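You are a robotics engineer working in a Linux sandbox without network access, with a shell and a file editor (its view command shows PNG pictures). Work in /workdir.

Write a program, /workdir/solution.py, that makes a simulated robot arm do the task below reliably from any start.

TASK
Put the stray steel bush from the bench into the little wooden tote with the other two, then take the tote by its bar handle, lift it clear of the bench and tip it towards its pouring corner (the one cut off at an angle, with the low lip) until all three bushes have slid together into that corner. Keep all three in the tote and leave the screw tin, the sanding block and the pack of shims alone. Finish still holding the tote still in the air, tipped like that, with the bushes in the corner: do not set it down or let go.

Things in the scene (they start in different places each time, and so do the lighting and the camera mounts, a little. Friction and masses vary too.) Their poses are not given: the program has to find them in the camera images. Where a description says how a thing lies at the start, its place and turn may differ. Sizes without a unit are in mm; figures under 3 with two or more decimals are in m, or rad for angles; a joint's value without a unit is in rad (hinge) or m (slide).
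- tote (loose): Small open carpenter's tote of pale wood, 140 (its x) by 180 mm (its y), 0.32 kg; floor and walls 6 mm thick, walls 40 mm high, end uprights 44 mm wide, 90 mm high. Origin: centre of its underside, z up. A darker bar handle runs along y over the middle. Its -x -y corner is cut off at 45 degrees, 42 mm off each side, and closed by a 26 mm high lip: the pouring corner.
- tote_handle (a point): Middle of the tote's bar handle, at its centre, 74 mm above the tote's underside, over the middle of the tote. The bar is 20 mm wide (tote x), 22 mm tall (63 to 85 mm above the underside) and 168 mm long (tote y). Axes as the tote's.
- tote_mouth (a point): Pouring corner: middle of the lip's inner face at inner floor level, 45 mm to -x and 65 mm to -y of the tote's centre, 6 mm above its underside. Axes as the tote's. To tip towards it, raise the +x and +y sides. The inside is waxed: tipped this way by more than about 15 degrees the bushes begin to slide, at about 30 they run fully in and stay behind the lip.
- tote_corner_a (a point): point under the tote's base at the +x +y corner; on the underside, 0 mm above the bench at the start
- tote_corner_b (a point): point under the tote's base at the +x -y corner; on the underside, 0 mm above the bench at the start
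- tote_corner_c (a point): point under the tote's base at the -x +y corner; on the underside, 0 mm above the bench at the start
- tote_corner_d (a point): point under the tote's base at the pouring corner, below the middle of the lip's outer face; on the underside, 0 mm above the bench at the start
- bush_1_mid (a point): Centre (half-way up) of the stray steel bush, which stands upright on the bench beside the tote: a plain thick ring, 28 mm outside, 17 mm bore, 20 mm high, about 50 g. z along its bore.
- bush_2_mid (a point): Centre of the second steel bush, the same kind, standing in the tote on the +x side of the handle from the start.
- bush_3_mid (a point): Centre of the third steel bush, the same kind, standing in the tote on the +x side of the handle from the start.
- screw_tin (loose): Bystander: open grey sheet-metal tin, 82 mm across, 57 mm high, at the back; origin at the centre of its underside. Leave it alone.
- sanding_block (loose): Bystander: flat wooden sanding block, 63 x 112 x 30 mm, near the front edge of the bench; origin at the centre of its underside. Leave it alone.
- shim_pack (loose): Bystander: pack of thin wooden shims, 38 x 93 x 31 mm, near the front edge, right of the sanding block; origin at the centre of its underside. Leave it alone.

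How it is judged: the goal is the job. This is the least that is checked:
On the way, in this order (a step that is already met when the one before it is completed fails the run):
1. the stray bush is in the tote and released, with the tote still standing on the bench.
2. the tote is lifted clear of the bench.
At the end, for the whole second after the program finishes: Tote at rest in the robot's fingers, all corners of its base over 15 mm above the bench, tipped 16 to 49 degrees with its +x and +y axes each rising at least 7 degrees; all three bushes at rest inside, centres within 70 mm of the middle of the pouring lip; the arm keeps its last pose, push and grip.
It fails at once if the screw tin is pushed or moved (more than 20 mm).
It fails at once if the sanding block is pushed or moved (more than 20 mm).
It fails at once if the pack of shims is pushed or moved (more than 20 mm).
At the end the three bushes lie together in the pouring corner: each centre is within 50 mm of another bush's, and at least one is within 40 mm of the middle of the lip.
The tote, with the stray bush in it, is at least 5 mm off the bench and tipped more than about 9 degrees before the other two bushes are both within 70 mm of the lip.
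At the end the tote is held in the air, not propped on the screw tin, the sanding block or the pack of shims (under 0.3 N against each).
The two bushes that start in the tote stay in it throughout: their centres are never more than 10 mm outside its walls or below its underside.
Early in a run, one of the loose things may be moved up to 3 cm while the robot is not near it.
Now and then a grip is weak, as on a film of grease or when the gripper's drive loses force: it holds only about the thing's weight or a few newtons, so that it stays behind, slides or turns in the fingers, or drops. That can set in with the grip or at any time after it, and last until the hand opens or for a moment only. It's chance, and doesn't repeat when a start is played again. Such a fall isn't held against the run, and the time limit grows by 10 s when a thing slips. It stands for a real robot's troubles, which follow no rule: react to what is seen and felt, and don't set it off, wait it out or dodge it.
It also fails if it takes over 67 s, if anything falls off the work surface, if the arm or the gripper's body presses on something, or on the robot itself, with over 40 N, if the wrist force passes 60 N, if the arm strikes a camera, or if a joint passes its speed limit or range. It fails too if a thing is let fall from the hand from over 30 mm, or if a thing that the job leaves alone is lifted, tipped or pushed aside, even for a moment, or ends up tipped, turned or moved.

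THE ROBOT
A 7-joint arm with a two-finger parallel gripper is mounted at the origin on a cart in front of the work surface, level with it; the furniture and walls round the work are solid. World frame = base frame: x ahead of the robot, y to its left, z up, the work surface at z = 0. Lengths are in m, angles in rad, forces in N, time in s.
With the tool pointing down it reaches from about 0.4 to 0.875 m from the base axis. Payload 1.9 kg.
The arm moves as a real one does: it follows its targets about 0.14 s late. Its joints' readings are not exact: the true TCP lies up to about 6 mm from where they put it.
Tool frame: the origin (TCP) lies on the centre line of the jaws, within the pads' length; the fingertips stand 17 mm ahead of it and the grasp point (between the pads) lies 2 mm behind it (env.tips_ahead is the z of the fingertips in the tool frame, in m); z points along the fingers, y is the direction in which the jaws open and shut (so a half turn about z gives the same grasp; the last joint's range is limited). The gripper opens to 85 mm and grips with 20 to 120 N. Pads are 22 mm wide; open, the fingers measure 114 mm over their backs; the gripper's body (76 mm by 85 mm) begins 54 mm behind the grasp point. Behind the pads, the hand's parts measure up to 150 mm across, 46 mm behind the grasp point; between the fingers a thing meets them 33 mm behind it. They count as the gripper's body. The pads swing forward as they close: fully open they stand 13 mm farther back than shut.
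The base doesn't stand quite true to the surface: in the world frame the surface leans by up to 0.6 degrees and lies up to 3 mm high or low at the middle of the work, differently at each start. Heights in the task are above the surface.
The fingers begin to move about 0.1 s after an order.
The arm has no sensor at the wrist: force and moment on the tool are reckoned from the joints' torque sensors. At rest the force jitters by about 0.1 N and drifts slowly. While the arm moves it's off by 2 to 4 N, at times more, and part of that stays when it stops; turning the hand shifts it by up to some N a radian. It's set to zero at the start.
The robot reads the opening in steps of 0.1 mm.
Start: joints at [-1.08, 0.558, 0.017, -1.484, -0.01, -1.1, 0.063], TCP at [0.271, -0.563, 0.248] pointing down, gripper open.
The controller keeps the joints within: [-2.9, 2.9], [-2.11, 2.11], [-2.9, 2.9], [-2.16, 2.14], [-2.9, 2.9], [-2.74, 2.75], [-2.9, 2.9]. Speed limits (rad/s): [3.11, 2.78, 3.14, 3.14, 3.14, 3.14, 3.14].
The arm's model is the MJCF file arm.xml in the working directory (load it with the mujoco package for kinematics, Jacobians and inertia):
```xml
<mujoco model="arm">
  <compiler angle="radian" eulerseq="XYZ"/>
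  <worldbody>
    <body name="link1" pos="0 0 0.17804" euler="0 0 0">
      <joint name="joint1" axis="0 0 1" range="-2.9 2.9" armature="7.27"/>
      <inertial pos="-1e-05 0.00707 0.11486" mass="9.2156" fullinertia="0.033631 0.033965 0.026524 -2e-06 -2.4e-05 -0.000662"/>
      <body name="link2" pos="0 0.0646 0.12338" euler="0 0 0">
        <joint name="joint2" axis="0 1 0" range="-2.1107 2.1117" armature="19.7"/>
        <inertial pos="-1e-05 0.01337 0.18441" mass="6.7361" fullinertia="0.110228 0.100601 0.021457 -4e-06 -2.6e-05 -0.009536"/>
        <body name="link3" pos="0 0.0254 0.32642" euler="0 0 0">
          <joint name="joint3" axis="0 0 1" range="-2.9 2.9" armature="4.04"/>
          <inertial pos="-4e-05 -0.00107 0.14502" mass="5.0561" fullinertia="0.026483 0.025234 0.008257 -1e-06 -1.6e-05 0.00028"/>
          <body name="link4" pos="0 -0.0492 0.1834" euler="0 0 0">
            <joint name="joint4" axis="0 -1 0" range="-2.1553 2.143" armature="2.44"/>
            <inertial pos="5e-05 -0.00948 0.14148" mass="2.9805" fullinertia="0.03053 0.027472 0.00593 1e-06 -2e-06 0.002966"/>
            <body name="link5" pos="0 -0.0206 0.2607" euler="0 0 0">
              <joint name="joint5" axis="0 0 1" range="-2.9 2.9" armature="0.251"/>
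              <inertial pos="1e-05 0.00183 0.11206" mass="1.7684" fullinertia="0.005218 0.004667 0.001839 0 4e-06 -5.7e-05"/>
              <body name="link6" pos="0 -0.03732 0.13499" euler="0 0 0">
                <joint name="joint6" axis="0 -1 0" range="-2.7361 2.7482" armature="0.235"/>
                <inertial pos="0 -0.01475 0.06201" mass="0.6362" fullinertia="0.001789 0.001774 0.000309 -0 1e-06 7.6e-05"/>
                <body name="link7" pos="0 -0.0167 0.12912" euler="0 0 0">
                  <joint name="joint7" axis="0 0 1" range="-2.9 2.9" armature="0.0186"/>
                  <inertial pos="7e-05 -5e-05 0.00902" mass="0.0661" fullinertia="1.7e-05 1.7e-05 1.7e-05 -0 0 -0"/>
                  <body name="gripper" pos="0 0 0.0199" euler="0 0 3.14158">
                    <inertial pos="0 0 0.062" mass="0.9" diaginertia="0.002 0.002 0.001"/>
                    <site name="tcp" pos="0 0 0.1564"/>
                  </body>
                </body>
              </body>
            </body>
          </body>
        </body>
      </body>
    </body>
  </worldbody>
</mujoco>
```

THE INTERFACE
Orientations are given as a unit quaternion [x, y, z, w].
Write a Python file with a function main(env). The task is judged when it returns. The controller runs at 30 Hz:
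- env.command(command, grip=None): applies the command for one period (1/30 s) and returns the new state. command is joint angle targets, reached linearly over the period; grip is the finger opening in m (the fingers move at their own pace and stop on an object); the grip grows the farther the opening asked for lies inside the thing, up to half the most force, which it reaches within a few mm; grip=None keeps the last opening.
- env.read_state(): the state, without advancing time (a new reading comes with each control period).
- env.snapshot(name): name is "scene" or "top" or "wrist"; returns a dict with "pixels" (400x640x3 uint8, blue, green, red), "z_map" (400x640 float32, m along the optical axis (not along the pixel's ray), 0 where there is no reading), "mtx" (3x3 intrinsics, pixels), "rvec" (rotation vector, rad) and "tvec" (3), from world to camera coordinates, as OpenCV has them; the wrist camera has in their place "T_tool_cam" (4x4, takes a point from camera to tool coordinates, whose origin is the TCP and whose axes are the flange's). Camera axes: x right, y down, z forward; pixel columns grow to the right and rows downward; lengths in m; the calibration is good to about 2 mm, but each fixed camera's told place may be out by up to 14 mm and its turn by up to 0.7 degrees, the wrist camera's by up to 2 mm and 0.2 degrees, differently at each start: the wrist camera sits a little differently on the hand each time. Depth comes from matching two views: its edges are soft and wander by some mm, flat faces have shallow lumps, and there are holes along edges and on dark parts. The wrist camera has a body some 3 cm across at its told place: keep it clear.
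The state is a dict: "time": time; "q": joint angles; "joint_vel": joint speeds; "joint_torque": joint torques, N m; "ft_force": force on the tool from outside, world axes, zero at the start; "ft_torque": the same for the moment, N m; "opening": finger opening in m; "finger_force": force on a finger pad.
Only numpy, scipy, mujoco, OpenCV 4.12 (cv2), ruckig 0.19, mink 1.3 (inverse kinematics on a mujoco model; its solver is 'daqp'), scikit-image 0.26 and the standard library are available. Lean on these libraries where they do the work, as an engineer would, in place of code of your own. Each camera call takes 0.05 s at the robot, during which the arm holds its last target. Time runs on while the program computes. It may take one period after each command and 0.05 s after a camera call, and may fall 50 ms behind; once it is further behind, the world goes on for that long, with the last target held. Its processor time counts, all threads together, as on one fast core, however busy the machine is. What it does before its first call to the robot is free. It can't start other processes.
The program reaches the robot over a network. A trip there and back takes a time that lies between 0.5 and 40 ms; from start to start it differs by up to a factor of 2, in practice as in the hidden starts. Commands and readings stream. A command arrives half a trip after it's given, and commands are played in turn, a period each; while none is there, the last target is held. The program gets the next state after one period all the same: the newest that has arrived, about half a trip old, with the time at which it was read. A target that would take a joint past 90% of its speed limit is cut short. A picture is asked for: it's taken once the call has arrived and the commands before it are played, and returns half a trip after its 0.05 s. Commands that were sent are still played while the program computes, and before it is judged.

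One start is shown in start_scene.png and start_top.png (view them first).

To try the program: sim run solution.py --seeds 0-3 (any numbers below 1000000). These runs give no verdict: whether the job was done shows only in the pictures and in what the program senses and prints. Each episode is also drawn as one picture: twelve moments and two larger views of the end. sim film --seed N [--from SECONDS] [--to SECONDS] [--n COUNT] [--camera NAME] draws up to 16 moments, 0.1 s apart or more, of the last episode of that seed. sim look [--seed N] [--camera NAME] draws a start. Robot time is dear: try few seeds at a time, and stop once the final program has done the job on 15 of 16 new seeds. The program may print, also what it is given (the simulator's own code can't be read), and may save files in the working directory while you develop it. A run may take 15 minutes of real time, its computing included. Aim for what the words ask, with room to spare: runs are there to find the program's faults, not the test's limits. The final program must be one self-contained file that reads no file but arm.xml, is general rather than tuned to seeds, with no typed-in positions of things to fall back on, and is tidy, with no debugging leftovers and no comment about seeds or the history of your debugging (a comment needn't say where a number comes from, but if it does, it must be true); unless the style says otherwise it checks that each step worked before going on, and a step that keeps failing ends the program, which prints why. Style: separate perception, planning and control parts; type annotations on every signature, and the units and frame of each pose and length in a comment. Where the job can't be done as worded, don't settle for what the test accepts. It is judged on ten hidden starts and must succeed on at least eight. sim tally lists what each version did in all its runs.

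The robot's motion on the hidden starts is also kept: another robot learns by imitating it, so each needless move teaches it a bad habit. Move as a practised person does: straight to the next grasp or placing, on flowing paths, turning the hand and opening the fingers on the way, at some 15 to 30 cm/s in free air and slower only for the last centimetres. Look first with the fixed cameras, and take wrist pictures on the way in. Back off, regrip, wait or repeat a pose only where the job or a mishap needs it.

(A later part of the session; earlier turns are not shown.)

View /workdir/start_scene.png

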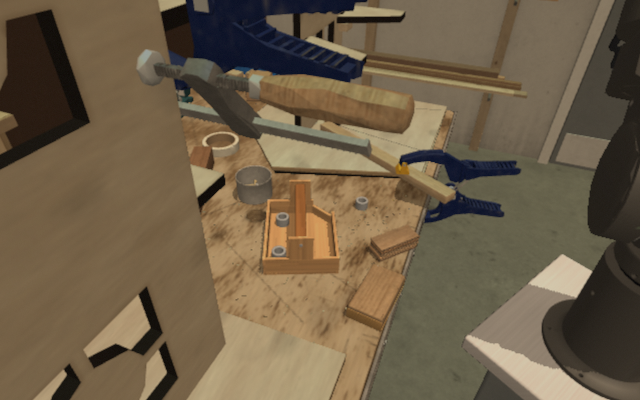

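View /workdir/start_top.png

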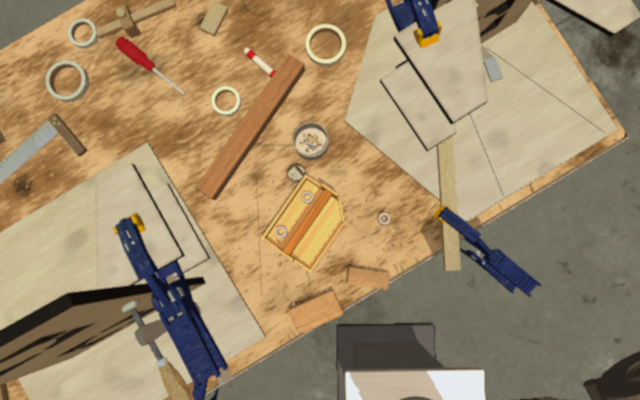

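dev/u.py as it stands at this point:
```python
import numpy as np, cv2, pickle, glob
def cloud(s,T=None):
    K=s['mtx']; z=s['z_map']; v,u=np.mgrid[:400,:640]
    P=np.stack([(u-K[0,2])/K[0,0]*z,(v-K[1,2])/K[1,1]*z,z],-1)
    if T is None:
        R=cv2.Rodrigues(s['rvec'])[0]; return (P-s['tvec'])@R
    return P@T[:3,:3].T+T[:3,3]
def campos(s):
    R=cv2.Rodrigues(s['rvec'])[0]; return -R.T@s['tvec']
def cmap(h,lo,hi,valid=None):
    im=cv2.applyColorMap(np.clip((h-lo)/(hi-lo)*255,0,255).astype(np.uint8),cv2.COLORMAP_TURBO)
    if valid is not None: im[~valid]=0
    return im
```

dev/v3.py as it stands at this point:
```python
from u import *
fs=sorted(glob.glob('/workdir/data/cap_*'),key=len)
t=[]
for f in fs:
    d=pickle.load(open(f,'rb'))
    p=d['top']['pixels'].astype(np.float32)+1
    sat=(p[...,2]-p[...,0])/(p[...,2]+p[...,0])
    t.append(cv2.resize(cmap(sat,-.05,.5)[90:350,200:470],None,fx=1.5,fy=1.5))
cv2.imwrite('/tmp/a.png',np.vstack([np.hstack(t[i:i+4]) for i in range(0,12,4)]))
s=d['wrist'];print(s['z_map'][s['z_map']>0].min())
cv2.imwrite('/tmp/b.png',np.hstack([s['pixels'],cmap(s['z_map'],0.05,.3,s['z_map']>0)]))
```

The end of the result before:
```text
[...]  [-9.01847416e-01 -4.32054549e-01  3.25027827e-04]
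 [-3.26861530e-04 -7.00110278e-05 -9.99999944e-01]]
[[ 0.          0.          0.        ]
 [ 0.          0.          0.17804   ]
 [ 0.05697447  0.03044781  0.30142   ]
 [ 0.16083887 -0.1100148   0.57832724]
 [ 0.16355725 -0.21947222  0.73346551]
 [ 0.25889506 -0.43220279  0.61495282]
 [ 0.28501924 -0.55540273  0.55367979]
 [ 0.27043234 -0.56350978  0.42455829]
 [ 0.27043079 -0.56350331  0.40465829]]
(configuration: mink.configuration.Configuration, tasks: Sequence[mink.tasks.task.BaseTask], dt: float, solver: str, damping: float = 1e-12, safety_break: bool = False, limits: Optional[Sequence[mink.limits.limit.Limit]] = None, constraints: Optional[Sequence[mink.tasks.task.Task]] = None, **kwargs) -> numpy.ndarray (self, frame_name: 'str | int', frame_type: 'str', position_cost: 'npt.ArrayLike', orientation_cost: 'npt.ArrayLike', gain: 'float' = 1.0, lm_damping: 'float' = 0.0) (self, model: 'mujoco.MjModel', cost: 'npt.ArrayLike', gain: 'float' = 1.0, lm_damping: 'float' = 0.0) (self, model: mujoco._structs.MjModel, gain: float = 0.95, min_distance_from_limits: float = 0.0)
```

```bash
cd /workdir/dev; cat > slide.py <<'E'
import mujoco, numpy as np, itertools
from multiprocessing import Pool
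def model(mu):
    g=lambda p,s,e=0:f'<geom type="box" pos="{p}" size="{s}" euler="0 0 {e}"/>'
    b=''.join(f'<body pos="0 0 0.016"><freejoint/><geom type="cylinder" size="0.014 0.01" mass="0.05"/></body>' for i in range(3))
    return mujoco.MjModel.from_xml_string(f'''<mujoco><option timestep="0.002" cone="elliptic" impratio="10"/><default><geom friction="{mu} 0.002 0.0001" solref="0.006 1"/></default><worldbody>
    {g("0 0 0.003","0.07 0.09 0.003")}{g("-0.067 0 0.02","0.003 0.09 0.02")}{g("0.067 0 0.02","0.003 0.09 0.02")}{g("0 -0.087 0.02","0.07 0.003 0.02")}{g("0 0.087 0.02","0.07 0.003 0.02")}{g("-0.0469 -0.0669 0.013","0.03 0.003 0.013",-45)}{b}</worldbody></mujoco>''')
def trial(a):
    tilt,az,sy,seed=a; r=np.random.default_rng(seed); mu=r.uniform(.18,.36)
    m=model(mu);d=mujoco.MjData(m)
    while 1:
        y=r.uniform(-.06,.06,2)
        if abs(y[0]-y[1])>.035:break
    P=[(-.042,sy),(r.uniform(.025,.046),y[0]),(r.uniform(.025,.046),y[1])]
    for i,p in enumerate(P): d.qpos[7*i:7*i+2]=p
    for k in range(1500):
        u=min(k*.002/1.6,1);t=np.radians(tilt)*(3*u*u-2*u**3)
        m.opt.gravity[:]=9.81*np.array([-np.sin(t)*np.cos(np.radians(az)),-np.sin(t)*np.sin(np.radians(az)),-np.cos(t)])
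        mujoco.mj_step(m,d)
    p=d.qpos.reshape(3,7)[:,:3];D=np.linalg.norm(p-[-.045,-.065,.006],axis=1)
    N=np.linalg.norm(p[:,None]-p,axis=2)+np.eye(3)
    return D.max(),N.min(1).max(),mu
if __name__=='__main__':
  with Pool(4) as pl:
    for tilt,az,sy in itertools.product((31,35,39),(45,52,58),(-.015,0.,.03)):
        R=np.array(pl.map(trial,[(tilt,az,sy,s) for s in range(100)]))
        bad=(R[:,0]>.068)|(R[:,1]>.05)
        print(tilt,az,sy,'fail',bad.sum(),'mu of fails',np.round(R[bad,2].min(),2) if bad.any() else '', 'median',np.round(np.median(R[:,0]),3))
E
time python slide.py
```

```text
31 45 -0.015 fail 1 mu of fails 0.34 median 0.043
31 45 0.0 fail 1 mu of fails 0.34 median 0.043
31 45 0.03 fail 21 mu of fails 0.32 median 0.049
31 52 -0.015 fail 9 mu of fails 0.28 median 0.042
31 52 0.0 fail 7 mu of fails 0.28 median 0.042
31 52 0.03 fail 9 mu of fails 0.28 median 0.042
31 58 -0.015 fail 13 mu of fails 0.25 median 0.048
31 58 0.0 fail 13 mu of fails 0.25 median 0.048
31 58 0.03 fail 13 mu of fails 0.25 median 0.048
35 45 -0.015 fail 0 mu of fails  median 0.044
35 45 0.0 fail 0 mu of fails  median 0.041
35 45 0.03 fail 1 mu of fails 0.33 median 0.047
35 52 -0.015 fail 3 mu of fails 0.34 median 0.04
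35 52 0.0 fail 2 mu of fails 0.34 median 0.041
35 52 0.03 fail 4 mu of fails 0.34 median 0.042
35 58 -0.015 fail 12 mu of fails 0.28 median 0.046
35 58 0.0 fail 13 mu of fails 0.28 median 0.046
35 58 0.03 fail 12 mu of fails 0.28 median 0.046
39 45 -0.015 fail 0 mu of fails  median 0.045
39 45 0.0 fail 0 mu of fails  median 0.041
39 45 0.03 fail 1 mu of fails 0.33 median 0.048
39 52 -0.015 fail 2 mu of fails 0.34 median 0.039
39 52 0.0 fail 2 mu of fails 0.34 median 0.04
39 52 0.03 fail 2 mu of fails 0.34 median 0.042
39 58 -0.015 fail 10 mu of fails 0.29 median 0.045
39 58 0.0 fail 11 mu of fails 0.28 median 0.046
39 58 0.03 fail 11 mu of fails 0.28 median 0.045

real	1m45.764s
user	6m14.404s
sys	0m0.342s
```

```bash
cd /workdir/dev; cat > v4.py <<'E'
from u import *
fs=sorted(glob.glob('/workdir/data/cap_*'),key=len)
A=[]
for f in fs:
    s=pickle.load(open(f,'rb'))['wrist'];P=cloud(s,s['T_tool_cam']);z=s['z_map']
    k=(z>0)&(z<.2)&(cv2.dilate(z,np.ones((5,5)))<.2);A.append(P[k])
P=np.vstack(A)*1000
im=np.zeros((700,1500,3),np.uint8)
c=cmap(np.abs(P[:,1])[None],0,80)[0]
im[((P[:,2]+130)*4).astype(int).clip(0,699),((P[:,0]+60)*4).astype(int).clip(0,599)]=c
c=cmap(P[:,0][None],-10,45)[0]
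im[((P[:,2]+130)*4).astype(int).clip(0,699),((P[:,1]+250)*4).astype(int).clip(0,1499)]=c
for z in range(-120,30,10): cv2.line(im,(0,(z+130)*4),(1500,(z+130)*4),(70,70,70));cv2.putText(im,str(z),(0,(z+130)*4),0,.4,(255,255,255))
for x in range(-40,70,10): cv2.line(im,((x+60)*4,0),((x+60)*4,700),(70,70,70));cv2.putText(im,str(x),((x+60)*4,690),0,.4,(255,255,255))
for x in range(-80,90,10): cv2.line(im,((x+250)*4,0),((x+250)*4,700),(70,70,70));cv2.putText(im,str(x),((x+250)*4,690),0,.4,(255,255,255))
cv2.imwrite('/tmp/a.png',im)
import mujoco
m=mujoco.MjModel.from_xml_path('../arm.xml');d=mujoco.MjData(m)
for q2 in (0,.2,.4,.5,.6):
    d.qpos[:]=[0,q2,0,-2.14,0,q2+2.14-np.pi,0];mujoco.mj_kinematics(m,d);print(d.site_xpos,d.site_xmat[0,8])
E
python v4.py
```

View /tmp/a.png

```text
[[ 0.33330173 -0.03382     0.29255834]] -0.9999999999999999
[[ 0.38557493 -0.03382     0.22043009]] -0.9999999999999999
[[ 0.42247648 -0.03382     0.13935452]] -0.9999999999999999
[[ 0.43467743 -0.03382     0.09646107]] -0.9999999999999999
[[ 0.44253522 -0.03382     0.05256385]] -0.9999999999999999
```

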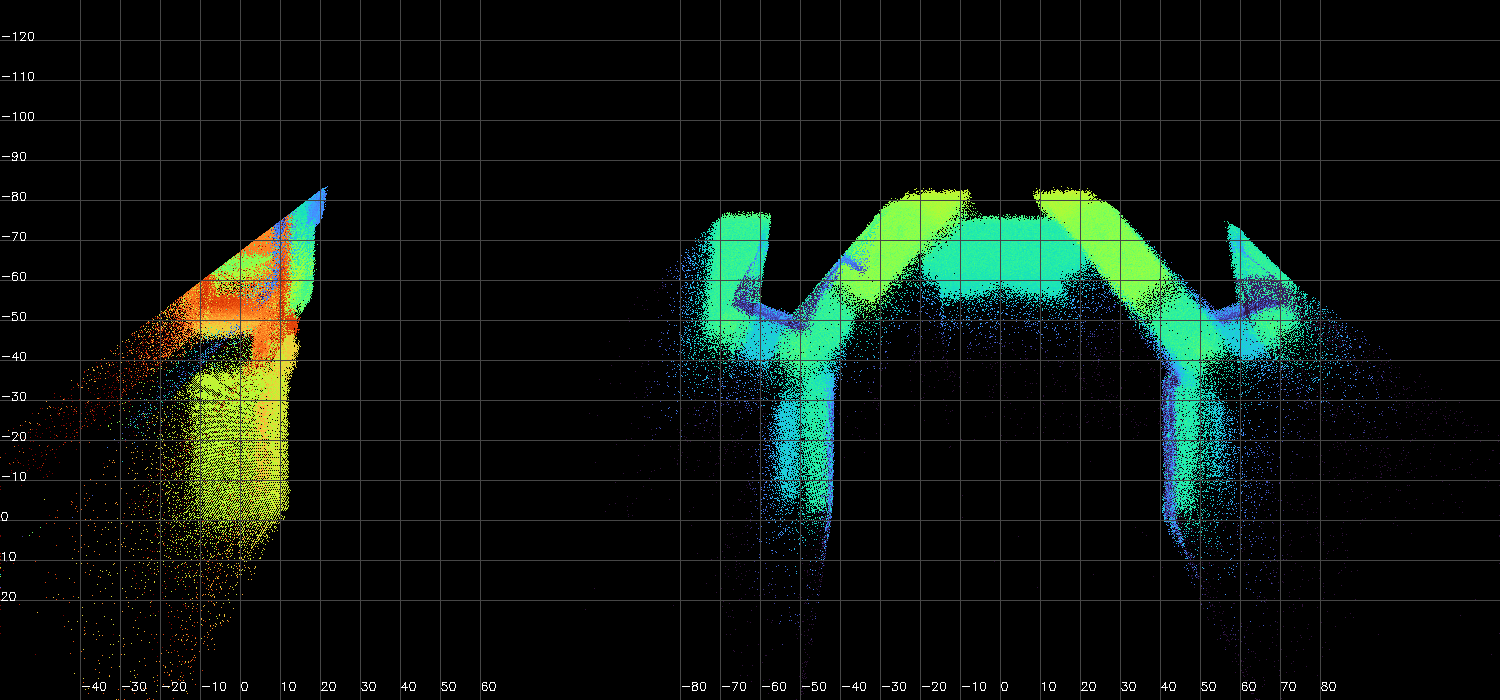

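```bash
cd /workdir; cat > solution.py <<'E'
"""Put the stray bush in the tote, lift the tote by its bar and tip it to its pouring corner.

Lengths are in m, angles in rad, forces in N, times in s. Frames:
  world  the robot's base frame, z up, the bench near z = 0
  tool   origin at the TCP, z along the fingers, y along the jaws' travel
  tote   origin at the centre of the underside, z up, the bar along y
A Pose is a 4x4 matrix taking points from the named frame into the world, unless its
comment says otherwise. A Waypoint is a tool pose as (x, y, z, lean x, lean y, yaw), world
frame: the tool points down, is turned by yaw and then leant by a level rotation vector.
"""
from __future__ import annotations

import itertools
import time
from collections.abc import Callable, Iterable
from dataclasses import dataclass
from typing import Any, TypeVar

import cv2
import mink
import mujoco
import numpy as np
import ruckig
from scipy.spatial.transform import Rotation

Array = np.ndarray
Pose = np.ndarray
Waypoint = np.ndarray
Option = TypeVar("Option")


class Failure(Exception):
    """The job cannot go on."""


class Mishap(Exception):
    """A step went wrong in a way that another try may put right."""


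# ======================================================================================
# Geometry of the things and of the hand
# ======================================================================================

BUSH_RADIUS = 0.014  # m
BUSH_HEIGHT = 0.020  # m
FLOOR_TOP = 0.006  # m, tote z
BAR_WIDTH = 0.020  # m, along tote x
BAR_CENTRE = np.array([0.0, 0.0, 0.074])  # m, tote frame
MOUTH = np.array([-0.045, -0.065, 0.006])  # m, tote frame: middle of the lip's inner face
LIP_FOOT = np.array([-0.049, -0.069, 0.0])  # m, tote frame: bottom of the lip's outer face
BASE_OUTLINE = np.array([[0.070, 0.090, 0.0], [0.070, -0.090, 0.0], [-0.028, -0.090, 0.0],
                         [-0.070, -0.048, 0.0], [-0.070, 0.090, 0.0]])  # m, tote frame
# Boxes in the tote frame, low ones first: centre (m), half sizes (m), turn about z (rad).
TOTE_BOXES = (
    ((0.0, 0.0, 0.003), (0.064, 0.084, 0.003), 0.0),  # floor
    ((-0.0469, -0.0669, 0.013), (0.0297, 0.003, 0.013), -np.pi / 4),  # lip
    ((0.067, 0.0, 0.020), (0.003, 0.090, 0.020), 0.0),  # walls
    ((-0.067, 0.021, 0.020), (0.003, 0.069, 0.020), 0.0),
    ((0.0, 0.087, 0.020), (0.070, 0.003, 0.020), 0.0),
    ((0.021, -0.087, 0.020), (0.049, 0.003, 0.020), 0.0),
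    ((0.0, 0.0, 0.074), (0.010, 0.084, 0.011), 0.0),  # bar
    ((0.0, 0.087, 0.045), (0.022, 0.003, 0.045), 0.0),  # uprights
    ((0.0, -0.087, 0.045), (0.022, 0.003, 0.045), 0.0),
)

TIPS_AHEAD = 0.017  # m, tool z of the fingertips
OPENING = 0.052  # m, jaws ready for the bush or the bar
# Spheres round the ready hand, its camera and the wrist: x, y, z (tool frame), radius; m.
FINGER_SPHERES = np.array([
    [0.0, side * y, z, radius] for side in (-1, 1)
    for y, z, radius in ((0.031, 0.004, 0.013), (0.033, -0.015, 0.014),
                         (0.043, -0.045, 0.021), (0.046, -0.072, 0.027))])
WRIST_SPHERES = np.array([
    [0.0, 0.0, -0.100, 0.045], [0.0, 0.0, -0.145, 0.045], [0.0, 0.0, -0.195, 0.048],
    [0.0, 0.0, -0.250, 0.050], [0.0, 0.0, -0.305, 0.055], [0.078, -0.020, -0.126, 0.025],
    [0.0, 0.046, -0.072, 0.030], [0.0, -0.046, -0.072, 0.030]])
LINK_RADIUS = 0.062  # m, upper arm and forearm
DOWN = np.diag([1.0, -1.0, -1.0])  # tool axes in the world at zero yaw and lean


def make_pose(position: Array, rotvec: Iterable[float] = (0.0, 0.0, 0.0)) -> Pose:
    """Pose from a position (m) and a rotation vector (rad), both in the parent frame."""
    pose = np.eye(4)
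    pose[:3, :3] = cv2.Rodrigues(np.array(rotvec, float))[0]
    pose[:3, 3] = position
    return pose


def transform(pose: Pose, points: Array) -> Array:
    """Points (m) of the pose's own frame in its parent frame."""
    return points @ pose[:3, :3].T + pose[:3, 3]


def yaw_of(pose: Pose) -> float:
    """Heading of the pose's x axis (rad, world)."""
    return float(np.arctan2(pose[1, 0], pose[0, 0]))


def wrap(angle: float) -> float:
    """The same angle within half a turn of zero (rad)."""
    return (angle + np.pi) % (2 * np.pi) - np.pi


def tool_pose(waypoint: Waypoint) -> Pose:
    """The tool pose (world) that a waypoint stands for."""
    pose = make_pose(waypoint[:3], (*waypoint[3:5], 0.0))
    pose[:3, :3] = pose[:3, :3] @ make_pose(np.zeros(3), (0.0, 0.0, waypoint[5]))[:3, :3] @ DOWN
    return pose


def as_waypoint(tool: Pose) -> Waypoint:
    """A tool pose (world) as a waypoint, its yaw wound so that the last joint can follow."""
    up = -tool[:3, 2]
    lean = np.array([-up[1], up[0], 0.0]) / np.sinc(np.arccos(np.clip(up[2], -1, 1)) / np.pi)
    bearing = np.arctan2(tool[1, 3], tool[0, 3])
    yaw = bearing + wrap(yaw_of(make_pose(np.zeros(3), -lean) @ tool) - bearing)
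    return np.array([*tool[:3, 3], *lean[:2], yaw])


def at_height(waypoint: Waypoint, z: float) -> Waypoint:
    """The waypoint moved straight up or down to world z (m)."""
    return np.array([*waypoint[:2], z, *waypoint[3:]])


def over_tote(local: Array, grow: float) -> Array:
    """Which points (m, tote frame) lie within the tote's outline widened by `grow` (m)."""
    x, y = local[..., 0], local[..., 1]
    return ((np.abs(x) < 0.070 + grow) & (np.abs(y) < 0.090 + grow)
            & (x + y > LIP_FOOT[:2].sum() - grow * np.sqrt(2)))


# ======================================================================================
# Perception
# ======================================================================================

CELL = 0.004  # m, side of a height map's cell
STEEL_CONTRAST = 0.22  # how far steel's log(red / blue) lies below that of the wood


class View:
    """One picture as world points and a colour measure that shadows do not change."""

    def __init__(self, shot: dict[str, Any], camera: Pose) -> None:
        self.camera = camera  # camera frame in the world
        self.intrinsics = shot["mtx"]
        self.depth = shot["z_map"]  # m along the optical axis
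        self.valid = self.depth > 0
        rows, columns = self.depth.shape
        to_ray = (camera[:3, :3] @ np.linalg.inv(self.intrinsics)).astype(np.float32)
        rays = (np.arange(columns, dtype=np.float32)[None, :, None] * to_ray[:, 0]
                + (np.arange(rows, dtype=np.float32)[:, None, None] * to_ray[:, 1] + to_ray[:, 2]))
        self.points = rays * self.depth[..., None] + camera[:3, 3].astype(np.float32)  # m, world
        blue, _, red = cv2.split(shot["pixels"].astype(np.float32) + 1.0)
        self.warmth = cv2.log(red / blue)
        self.brightness = red

    def solid(self, stride: int) -> Array:
        """A thinned list of points (m, world), without those smeared across depth edges."""
        window = np.ones((3, 3), np.uint8)
        near = cv2.erode(np.where(self.valid, self.depth, np.float32(9.0)), window)
        keep = self.valid & (cv2.dilate(self.depth, window) - near < 0.025 * self.depth)
        return self.points[::stride, ::stride][keep[::stride, ::stride]]

    def project(self, points: Array) -> Array:
        """Pixel (column, row) of world points (m)."""
        image = transform(np.linalg.inv(self.camera), points) @ self.intrinsics.T
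        return image[..., :2] / image[..., 2:]

    def on_level(self, pixel: Array, z: float) -> Array:
        """The point (m, world) at height z (m) that is seen at a pixel (column, row)."""
        ray = self.camera[:3, :3] @ np.linalg.solve(self.intrinsics, [*pixel, 1.0])
        return self.camera[:3, 3] + ray * (z - self.camera[2, 3]) / ray[2]


def bench_level(heights: Array) -> float:
    """The commonest of the heights (m, world z) that could be the bench."""
    counts, edges = np.histogram(heights, bins=70, range=(-0.035, 0.035))
    peak = edges[np.convolve(counts, [1, 2, 3, 2, 1], "same").argmax()] + 0.0005
    close = heights[np.abs(heights - peak) < 0.004]
    return float(np.median(close)) if len(close) else 0.0


def height_map(points: Array, corner: Array, size: int, empty: float) -> Array:
    """Highest world z (m) in each cell of a square whose low corner is at world xy (m)."""
    cells = np.floor((points[:, :2] - corner) / CELL).astype(int)
    inside = ((cells >= 0) & (cells < size)).all(axis=1)
    heights = np.full(size * size, empty, np.float32)
    np.maximum.at(heights, cells[inside] @ [size, 1], points[inside, 2].astype(np.float32))
    return heights.reshape(size, size)


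class ToteFinder:
    """Finds the tote by its height map, then fits its boxes to the depth points."""

    TEMPLATE = 61  # cells
    YAWS = np.radians(np.arange(-180, 180, 4))

    def __init__(self) -> None:
        centres, axes, halves = [], [], []
        for centre, half, turn in TOTE_BOXES:
            box = make_pose(np.zeros(3), (0.0, 0.0, turn))[:3, :3].T
            for normal, sign in itertools.product(range(3), (-1, 1)):
                order = [(normal + 1) % 3, (normal + 2) % 3, normal]
                centres.append(centre + sign * half[normal] * box[normal])
                axes.append(box[order] * [[1], [1], [sign]])
                halves.append(np.array(half)[order] * [1, 1, 0])
        # Faces, tote frame: centre (m), rows (side, side, outward normal), half sizes (m).
        self.centres, self.axes, self.halves = map(np.array, (centres, axes, halves))
        self.templates = [self._template(yaw) for yaw in self.YAWS]

    def _template(self, yaw: float) -> Array:
        """Heights (m) of the standing tote turned by yaw (rad, world), seen from above."""
        steps = (np.arange(self.TEMPLATE * 2) - self.TEMPLATE + 0.5) * CELL / 2
        grid = np.stack([*np.meshgrid(steps, steps, indexing="ij"), np.zeros((len(steps),) * 2)], -1)
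        heights = np.zeros(grid.shape[:2], np.float32)
        for centre, half, turn in TOTE_BOXES:
            box = make_pose(np.zeros(3), (0.0, 0.0, yaw)) @ make_pose(centre, (0.0, 0.0, turn))
            local = transform(np.linalg.inv(box), grid)
            heights[(np.abs(local[..., :2]) < np.array(half[:2]) + 0.001).all(-1)] = centre[2] + half[2]
        return cv2.resize(heights, (self.TEMPLATE,) * 2, interpolation=cv2.INTER_AREA)

    def search(self, view: View, centre: Array, radius: float, yaw: float = 0.0,
               yaw_range: float = np.pi) -> Pose | None:
        """Rough pose of the standing tote within `radius` (m) of world xy `centre` (m)."""
        size = self.TEMPLATE + 2 * int(radius / CELL)
        corner = centre[:2] - size * CELL / 2
        stride = 1 if view.camera[2, 3] > 0.8 else 3
        wood = (view.valid & (view.warmth > 0.1))[::stride, ::stride]
        heights = height_map(view.points[::stride, ::stride][wood], corner, size, -1.0)
        level = bench_level(heights)
        heights = np.where(heights < level + 0.11, np.maximum(heights - level, 0), 0).astype(np.float32)
        best, pose = 0.45, None
        for turn, template in zip(self.YAWS, self.templates):
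            if abs(wrap(turn - yaw)) <= yaw_range:
                scores = cv2.matchTemplate(heights, template, cv2.TM_CCOEFF_NORMED)
                _, score, _, (column, row) = cv2.minMaxLoc(scores)
                if score > best:
                    xy = corner + (np.array([row, column]) + self.TEMPLATE / 2) * CELL
                    best, pose = score, make_pose([*xy, level], (0.0, 0.0, turn))
        return pose

    def fit(self, view: View, guess: Pose) -> tuple[Pose, float]:
        """Tote pose refined from a wrist view, and the share of nearby wood that it explains."""
        wood = (view.valid & (view.warmth > 0.25) & (view.brightness > 25))[::5, ::5]
        local = transform(np.linalg.inv(guess), view.points[::5, ::5][wood])
        z = local[:, 2]
        local = local[over_tote(local, 0.012) & (z > 0.014) & (z < 0.11)
                      | over_tote(local, -0.014) & (np.abs(z) < 0.014)]
        if len(local) < 100:
            return guess, 0.0
        points = transform(guess, local[::len(local) // 700 + 1])
        eye = transform(np.linalg.inv(guess), view.camera[:3, 3])
        facing = np.einsum("fi,fi->f", eye - self.centres, self.axes[:, 2]) > 0
        axes, halves = self.axes[facing], self.halves[facing]
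        origins = np.einsum("fij,fj->fi", axes, self.centres[facing])
        pose, each = guess, np.arange(len(points))
        for scale in np.geomspace(0.010, 0.002, 10):  # m, residual that halves a point's weight
            local = transform(np.linalg.inv(pose), points)
            on_face = (local @ axes.reshape(-1, 3).T).reshape(len(points), -1, 3) - origins
            beyond = on_face - np.clip(on_face, -halves, halves)
            nearest = np.einsum("nfi,nfi->nf", beyond, beyond).argmin(axis=1)
            offset = np.einsum("ni,nij->nj", beyond[each, nearest], axes[nearest])
            distance = np.linalg.norm(offset, axis=1) + 1e-9
            normal = offset / distance[:, None]
            weight = 1 / (1 + (distance / scale) ** 2)
            jacobian = np.hstack([normal, np.cross(local, normal)]) * weight[:, None]
            step = np.linalg.lstsq(jacobian, distance * weight, rcond=1e-4)[0]
            pose = pose @ make_pose(step[:3], step[3:])
        return pose, float(np.mean(distance < 0.003))


@dataclass
class Bush:
    """A bush on the bench or on the tote's floor."""

    foot: Array  # m, world: the point of its support under its centre
    axis: float | None = None  # rad, world: heading of the bore if it lies on its side


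def find_bushes(view: View, centre: Array, radius: float) -> list[Bush]:
    """Steel things of a bush's size within `radius` (m) of world xy `centre` (m), nearest first."""
    x, y, z = cv2.split(view.points)
    near = view.valid & ((x - float(centre[0])) ** 2 + (y - float(centre[1])) ** 2 < radius ** 2)
    level = bench_level(z[near][::5])
    bench = near & (np.abs(z - level) < 0.008)
    if not bench.any():
        return []
    steel = view.warmth < np.median(view.warmth[bench][::5]) - STEEL_CONTRAST
    steel &= ~(view.valid & ((z > level + 0.042) | (z < level - 0.015)))
    count, labels, stats, _ = cv2.connectedComponentsWithStats(steel.astype(np.uint8))
    bushes = []
    for label in range(1, count):
        left, top, width, height, area = stats[label]
        if area < 30:
            continue
        pad = max(width, height)
        window = np.s_[max(top - pad, 0):top + height + pad, max(left - pad, 0):left + width + pad]
        blob, valid = labels[window] == label, view.valid[window]
        if (blob & near[window]).sum() < 0.4 * area:
            continue
        pixel_size = np.median(view.depth[window][blob & valid]) / view.intrinsics[0, 0]  # m
        hull = cv2.convexHull(cv2.findNonZero(blob.astype(np.uint8)) + [window[1].start, window[0].start])
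        middle, sides, _ = cv2.minAreaRect(hull)
        if min(sides) * pixel_size < 0.016 or max(sides) * pixel_size > 0.042:
            continue
        support = bench_level(z[window][valid & ~steel[window]])
        rise = np.percentile(z[window][blob & valid], 85) - support
        if rise > 0.006:
            bushes.append(Bush(view.on_level(middle, support + BUSH_HEIGHT / 2) - [0, 0, BUSH_HEIGHT / 2]))
    return sorted(bushes, key=lambda bush: np.linalg.norm(bush.foot[:2] - centre[:2]))


class Clutter:
    """Distances to whatever stands on the bench, each thing taken as solid from its top down."""

    TOPS = np.r_[np.arange(0.010, 0.11, 0.010), np.arange(0.15, 0.7, 0.05), 1.0]  # m above the bench

    def __init__(self, points: Array, level: float, centre: Array, radius: float) -> None:
        size = int(2 * radius / CELL)
        self.origin = np.array([*(centre[:2] - radius), level])  # m, world: the map's low corner
        heights = height_map(points, self.origin[:2], size, -1.0) - level
        heights = cv2.medianBlur(heights.astype(np.float32), 3)
        self.tops = self.TOPS[1:np.searchsorted(self.TOPS, heights.max()) + 2]
        self.spread = np.stack([  # m, level distance to the cells that reach into each layer
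            cv2.distanceTransform((heights < bottom).astype(np.uint8), cv2.DIST_L2, 5) * CELL
            for bottom in self.TOPS[:len(self.tops)]], axis=-1)

    def gap(self, spheres: Array) -> float:
        """Least gap (m) between the clutter and spheres given as world x, y, z, radius (m)."""
        local = spheres[:, :3] - self.origin
        row, column = np.clip(local[:, :2] / CELL, 0, len(self.spread) - 1).astype(int).T
        above = np.maximum(local[:, 2:] - self.tops, 0)
        return float((np.hypot(self.spread[row, column], above).min(axis=1) - spheres[:, 3]).min())


# ======================================================================================
# Planning
# ======================================================================================

CARRY_HEIGHT = 0.135  # m, TCP above the bench: a held bush then clears the tote's uprights
BUSH_GRIP_HEIGHT = 0.007 + TIPS_AHEAD  # m, TCP above the foot of a held bush
DROP_SPOT = np.array([-0.041, 0.0, FLOOR_TOP + 0.003])  # m, tote frame: the bush's foot at release
TIP_ANGLE = np.radians(35)
TIP_CLEARANCE = 0.040  # m, tipped tote's lowest edge above the bench
FIRST_LIFT = 0.030  # m, straight up before the tote starts to tip
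ARM_GAP = 0.030  # m, wanted between the arm and the clutter
FINGER_GAP = 0.008  # m, wanted between the fingers and the clutter
JOINT_GAP = 0.10  # rad, wanted between a joint and its limit


class Arm:
    """The arm's kinematics."""

    def __init__(self) -> None:
        self.model = mujoco.MjModel.from_xml_path("arm.xml")
        self.state = mink.Configuration(self.model)
        self.reach = mink.FrameTask("tcp", "site", position_cost=1.0, orientation_cost=0.3)
        self.posture = mink.PostureTask(self.model, cost=[0, 0, 2e-3, 0, 1e-3, 0, 0])
        self.posture.set_target(np.zeros(7))
        self.limits = [mink.ConfigurationLimit(self.model, min_distance_from_limits=0.025)]

    def tool(self, q: Array) -> Pose:
        """Tool pose (world) at joint angles q (rad)."""
        self.state.update(q)
        return self.state.get_transform_frame_to_world("tcp", "site").as_matrix()

    def solve(self, tool: Pose, q: Array, iterations: int) -> Array:
        """Joint angles (rad) for a tool pose (world), found from q."""
        self.state.update(q)
        self.reach.set_target(mink.SE3.from_matrix(tool))
        for _ in range(iterations):
            step = mink.solve_ik(self.state, [self.reach, self.posture], 1.0, "daqp",
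                                 damping=2e-5, limits=self.limits)
            self.state.integrate_inplace(step * min(1.0, 0.4 / (np.abs(step).max() + 1e-9)), 1.0)
        return self.state.q

    def link_spheres(self, q: Array) -> Array:
        """Spheres round the upper arm and forearm: world x, y, z, radius (m)."""
        self.state.update(q)
        data = self.state.data
        link = [data.body(f"link{n}") for n in (2, 3, 4, 5)]
        forearm_end = link[3].xpos + link[3].xmat.reshape(3, 3)[:, 2] * self.model.body("link6").pos[2]
        joints = [body.xpos for body in link] + [forearm_end]
        centres = np.vstack([np.linspace(a, b, 5) for a, b in itertools.pairwise(joints)])
        return np.c_[centres, np.full(len(centres), LINK_RADIUS)]


def placed(tool: Pose, spheres: Array) -> Array:
    """Spheres of the tool frame as world x, y, z, radius (m)."""
    return np.c_[transform(tool, spheres[:, :3]), spheres[:, 3]]


@dataclass
class TipPlan:
    """How to hold and tip the tote, relative to where it stands."""

    grasp: Pose  # tool in the tote frame
    landing: Pose  # in the standing tote's frame: where the tote would land if it slipped

    def tipped(self, tote: Pose) -> Pose:
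        """The tipped tote (world), given the standing one: pivoted on its lip and raised."""
        pivot = make_pose(LIP_FOOT + [0, 0, TIP_CLEARANCE], TIP_ANGLE * np.array([1, -1, 0]) / np.sqrt(2))
        return tote @ self.landing @ pivot @ make_pose(-LIP_FOOT)


class Planner:
    """Chooses grasps and routes. A margin (m) is what is left over of the gaps wanted."""

    def __init__(self, arm: Arm, clutter: Clutter, keep_moving: Callable[[], None]) -> None:
        self.arm = arm
        self.clutter = clutter
        self.keep_moving = keep_moving

    def _choose(self, options: Iterable[Option], checks: list[Callable[[Option], float]],
                what: str) -> Option:
        """The first option with a margin in every check, or else the one that comes closest."""
        best, best_margin = None, -ARM_GAP + 0.005
        for option in options:
            margin = np.inf
            for check in checks:
                self.keep_moving()
                margin = min(margin, check(option))
                if margin <= best_margin:
                    break
            else:
                if margin >= 0:
                    return option
                best, best_margin = option, margin + 0.001
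        if best is None:
            raise Failure(f"there is no room to {what}")
        return best

    def _hand_margin(self, route: list[Waypoint]) -> float:
        """Margin of the hand and wrist along straight legs between waypoints."""
        samples = [sample for a, b in itertools.pairwise(route)
                   for sample in np.linspace(a, b, 2 + int(np.linalg.norm(b[:3] - a[:3]) / 0.04))]
        return self.clutter.gap(np.vstack([placed(tool_pose(s), WRIST_SPHERES) for s in samples])) - ARM_GAP

    def _arm_margin(self, waypoint: Waypoint) -> float:
        """Margin of the links and joints at a waypoint; minus infinity if out of reach."""
        bearing = np.arctan2(waypoint[1], waypoint[0])
        elbow_up = np.array([bearing, 0.5, 0.0, -1.8, 0.0, -0.85, np.clip(bearing - waypoint[5], -2.8, 2.8)])
        tool = tool_pose(waypoint)
        q = self.arm.solve(tool, elbow_up, 7)
        if np.abs(self.arm.tool(q) - tool).max() > 0.002:
            return -np.inf
        room = np.abs(self.arm.model.jnt_range - q[:, None]).min()
        return min(self.clutter.gap(self.arm.link_spheres(q)) - ARM_GAP, 0.25 * (room - JOINT_GAP))

    def route(self, start: Waypoint, end: Waypoint) -> list[Waypoint]:
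        """Waypoints after `start`: straight to `end`, or bowed towards the base round clutter."""
        via = start + (end - start) * max(0.5, 1 - 0.16 / (np.linalg.norm((end - start)[:3]) + 1e-6))
        inwards = np.r_[-via[:2] / np.linalg.norm(via[:2]), np.zeros(4)]
        options = [[end]] + [[via + bow * inwards, end] for bow in (0.03, 0.06, 0.09)]
        return self._choose(options, [lambda legs: self._hand_margin([start, *legs]),
                                      lambda legs: self._arm_margin(legs[0])], "move the hand")

    def release(self, tote: Pose, yaw: float) -> Waypoint:
        """Tool over the free half of the tray, jaws along the bar, turned least from yaw (rad)."""
        position = transform(tote, DROP_SPOT + [0, 0, BUSH_GRIP_HEIGHT])
        options = [as_waypoint(tool_pose(np.array([*position, 0, 0, yaw_of(tote) + turn])))
                   for turn in (0.0, np.pi)]
        options.sort(key=lambda option: abs(option[5] - yaw))
        return self._choose(options, [self._arm_margin], "put the bush in the tote")

    def bush_grasp(self, bush: Bush, nearby: Clutter, yaw: float) -> Waypoint:
        """Tool round the bush with room for the fingers, turned little from yaw (rad, world)."""
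        yaws = yaw + np.radians(np.arange(-180, 180, 15))
        if bush.axis is not None:
            yaws = bush.axis + np.radians([0, 90, 180, 270])
        tangent = np.array([-bush.foot[1], bush.foot[0]]) / np.linalg.norm(bush.foot[:2])
        options = []
        for turn, lean in itertools.product(yaws, np.radians([0, 4, 8, 12])):
            tool = tool_pose(np.array([*bush.foot + [0, 0, BUSH_GRIP_HEIGHT], *lean * tangent, turn]))
            tool[:2, 3] -= tool[:2, 2] * (BUSH_GRIP_HEIGHT - BUSH_HEIGHT / 2)
            options.append(as_waypoint(tool))
        options.sort(key=lambda option: abs(option[5] - yaw) + 12 * np.linalg.norm(option[3:5]))
        return self._choose(options, [
            lambda grasp: 3 * (nearby.gap(placed(tool_pose(grasp), FINGER_SPHERES)) - FINGER_GAP),
            lambda grasp: self._hand_margin([at_height(grasp, bush.foot[2] + CARRY_HEIGHT), grasp]),
            self._arm_margin], "grasp the bush")

    def tip(self, tote: Pose, yaw: float) -> TipPlan:
        """The plainest grasp and tipped pose that the arm can reach, from a hand at yaw (rad)."""
        shifts = [np.array([x, y, 0.0]) for x, y in itertools.product(np.linspace(-0.06, 0.06, 5), repeat=2)]
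        costed = []
        for side, lean in itertools.product((-1, 1), np.radians([0, 10, 20])):
            # side -1 puts the wrist camera over the pouring end; the lean is away from that end.
            grasp = tool_pose(np.array([*BAR_CENTRE, -lean, 0.0, side * np.pi / 2]))
            hold = as_waypoint(tote @ grasp)
            hover = at_height(hold, tote[2, 3] + CARRY_HEIGHT)
            self.keep_moving()
            if min(self._hand_margin([hover, hold]), self._arm_margin(hold)) < -0.01:
                continue
            for shift, swing in itertools.product(shifts, np.radians([0, -15, 15, -30, 30])):
                cost = (np.linalg.norm(shift) / 0.03 + 5 * abs(swing) + 5 * lean
                        + 2 * abs(hold[5] - yaw) + (side + 1))
                costed.append((cost, TipPlan(grasp, make_pose(shift, (0.0, 0.0, swing)))))
        outline = np.vstack([np.linspace(a, b, 8) for a, b in zip(BASE_OUTLINE, np.roll(BASE_OUTLINE, 1, 0))])
        outline = np.c_[outline, np.zeros(len(outline))]

        def wrist_margin(plan: TipPlan) -> float:
            return self.clutter.gap(placed(plan.tipped(tote) @ plan.grasp, WRIST_SPHERES)) - ARM_GAP

        def landing_margin(plan: TipPlan) -> float:
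            return self.clutter.gap(placed(tote @ plan.landing, outline)) - 0.020

        def arm_margin(plan: TipPlan) -> float:
            end = as_waypoint(plan.tipped(tote) @ plan.grasp)
            unwound = abs(end[5] - as_waypoint(tote @ plan.grasp)[5]) < np.pi
            return self._arm_margin(end) if unwound else -np.inf

        options = [plan for _, plan in sorted(costed, key=lambda pair: pair[0])]
        return self._choose(options, [wrist_margin, landing_margin, arm_margin], "tip the tote")
E
cat > dev/t1.py <<'E'
import sys,os; os.chdir('/workdir'); sys.path.insert(0,'/workdir'); sys.path.insert(0,'/workdir/dev')
from u import *; import solution as S, time
cv2.setNumThreads(1)
fs=sorted(glob.glob('/workdir/data/cap_*'),key=len)
F=S.ToteFinder();arm=S.Arm();t=[]
for f in fs:
    d=pickle.load(open(f,'rb'));s=d['top']
    t0=time.process_time()
    v=S.View(s,np.linalg.inv(S.make_pose(s['tvec'],s['rvec'])));t1=time.process_time()
    T=F.search(v,np.array([.6,.1]),.3);t2=time.process_time()
    B=S.find_bushes(v,T[:3,3],.35);t3=time.process_time()
    print(np.round(T[:3,3],3),round(np.degrees(S.yaw_of(T))),[np.round(b.foot,3) for b in B],np.round([t1-t0,t2-t1,t3-t2],3))
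    im=cv2.resize(s['pixels'],None,fx=2,fy=2)
    cv2.polylines(im,[(v.project(S.transform(T,S.BASE_OUTLINE+[0,0,.04]))*2+.5).astype(np.int32)],True,(255,0,0))
    for b in B: cv2.circle(im,tuple((v.project(b.foot+[0,0,.01])*2+.5).astype(int)),16,(0,0,255))
    t.append(im[220:620,460:900])
cv2.imwrite('/tmp/a.png',np.vstack([np.hstack(t[i:i+4]) for i in range(0,12,4)]))
E
OMP_NUM_THREADS=1 python dev/t1.py
```

View /tmp/a.png

```text
[0.54  0.268 0.017] -40 [array([0.545, 0.225, 0.021]), array([0.597, 0.283, 0.018]), array([0.526, 0.107, 0.012])] [0.01  0.059 0.007]
[ 0.524  0.268 -0.007] -36 [array([ 0.54 ,  0.214, -0.003]), array([ 0.583,  0.293, -0.002]), array([ 0.493,  0.017, -0.007])] [0.007 0.055 0.007]
[0.54  0.228 0.004] 12 [array([0.566, 0.283, 0.008]), array([0.593, 0.188, 0.009]), array([0.478, 0.056, 0.001])] [0.006 0.056 0.006]
[0.54  0.272 0.009] -52 [array([0.545, 0.23 , 0.019]), array([0.474, 0.101, 0.005])] [0.007 0.056 0.005]
[ 0.52   0.24  -0.006] 44 [array([ 0.503,  0.301, -0.002]), array([0.583, 0.227, 0.001]), array([ 0.473,  0.094, -0.007])] [0.006 0.057 0.005]
[ 0.536  0.3   -0.004] -24 [array([0.556, 0.272, 0.002]), array([0.592, 0.343, 0.003]), array([ 0.443,  0.033, -0.009])] [0.007 0.056 0.006]
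[ 0.572  0.224 -0.002] -56 [array([0.552, 0.164, 0.003]), array([0.647, 0.219, 0.003]), array([ 0.577,  0.042, -0.007])] [0.005 0.056 0.005]
[0.444 0.252 0.003] -48 [array([0.495, 0.245, 0.007]), array([0.453, 0.199, 0.007]), array([0.431, 0.066, 0.001])] [0.005 0.055 0.005]
[0.504 0.3   0.005] -36 [array([0.551, 0.314, 0.01 ]), array([0.517, 0.245, 0.012]), array([0.515, 0.105, 0.003])] [0.006 0.055 0.006]
[ 0.552  0.208 -0.009] -32 [array([ 0.553,  0.155, -0.005]), array([ 0.621,  0.236, -0.004]), array([ 0.479, -0.038, -0.008])] [0.007 0.055 0.005]
[0.476 0.204 0.016] 12 [array([0.517, 0.182, 0.021]), array([0.497, 0.25 , 0.021]), array([0.545, 0.064, 0.016])] [0.006 0.055 0.005]
[0.52  0.288 0.015] 12 [array([0.562, 0.274, 0.023]), array([0.534, 0.354, 0.024]), array([0.497, 0.149, 0.013])] [0.005 0.054 0.006]
```

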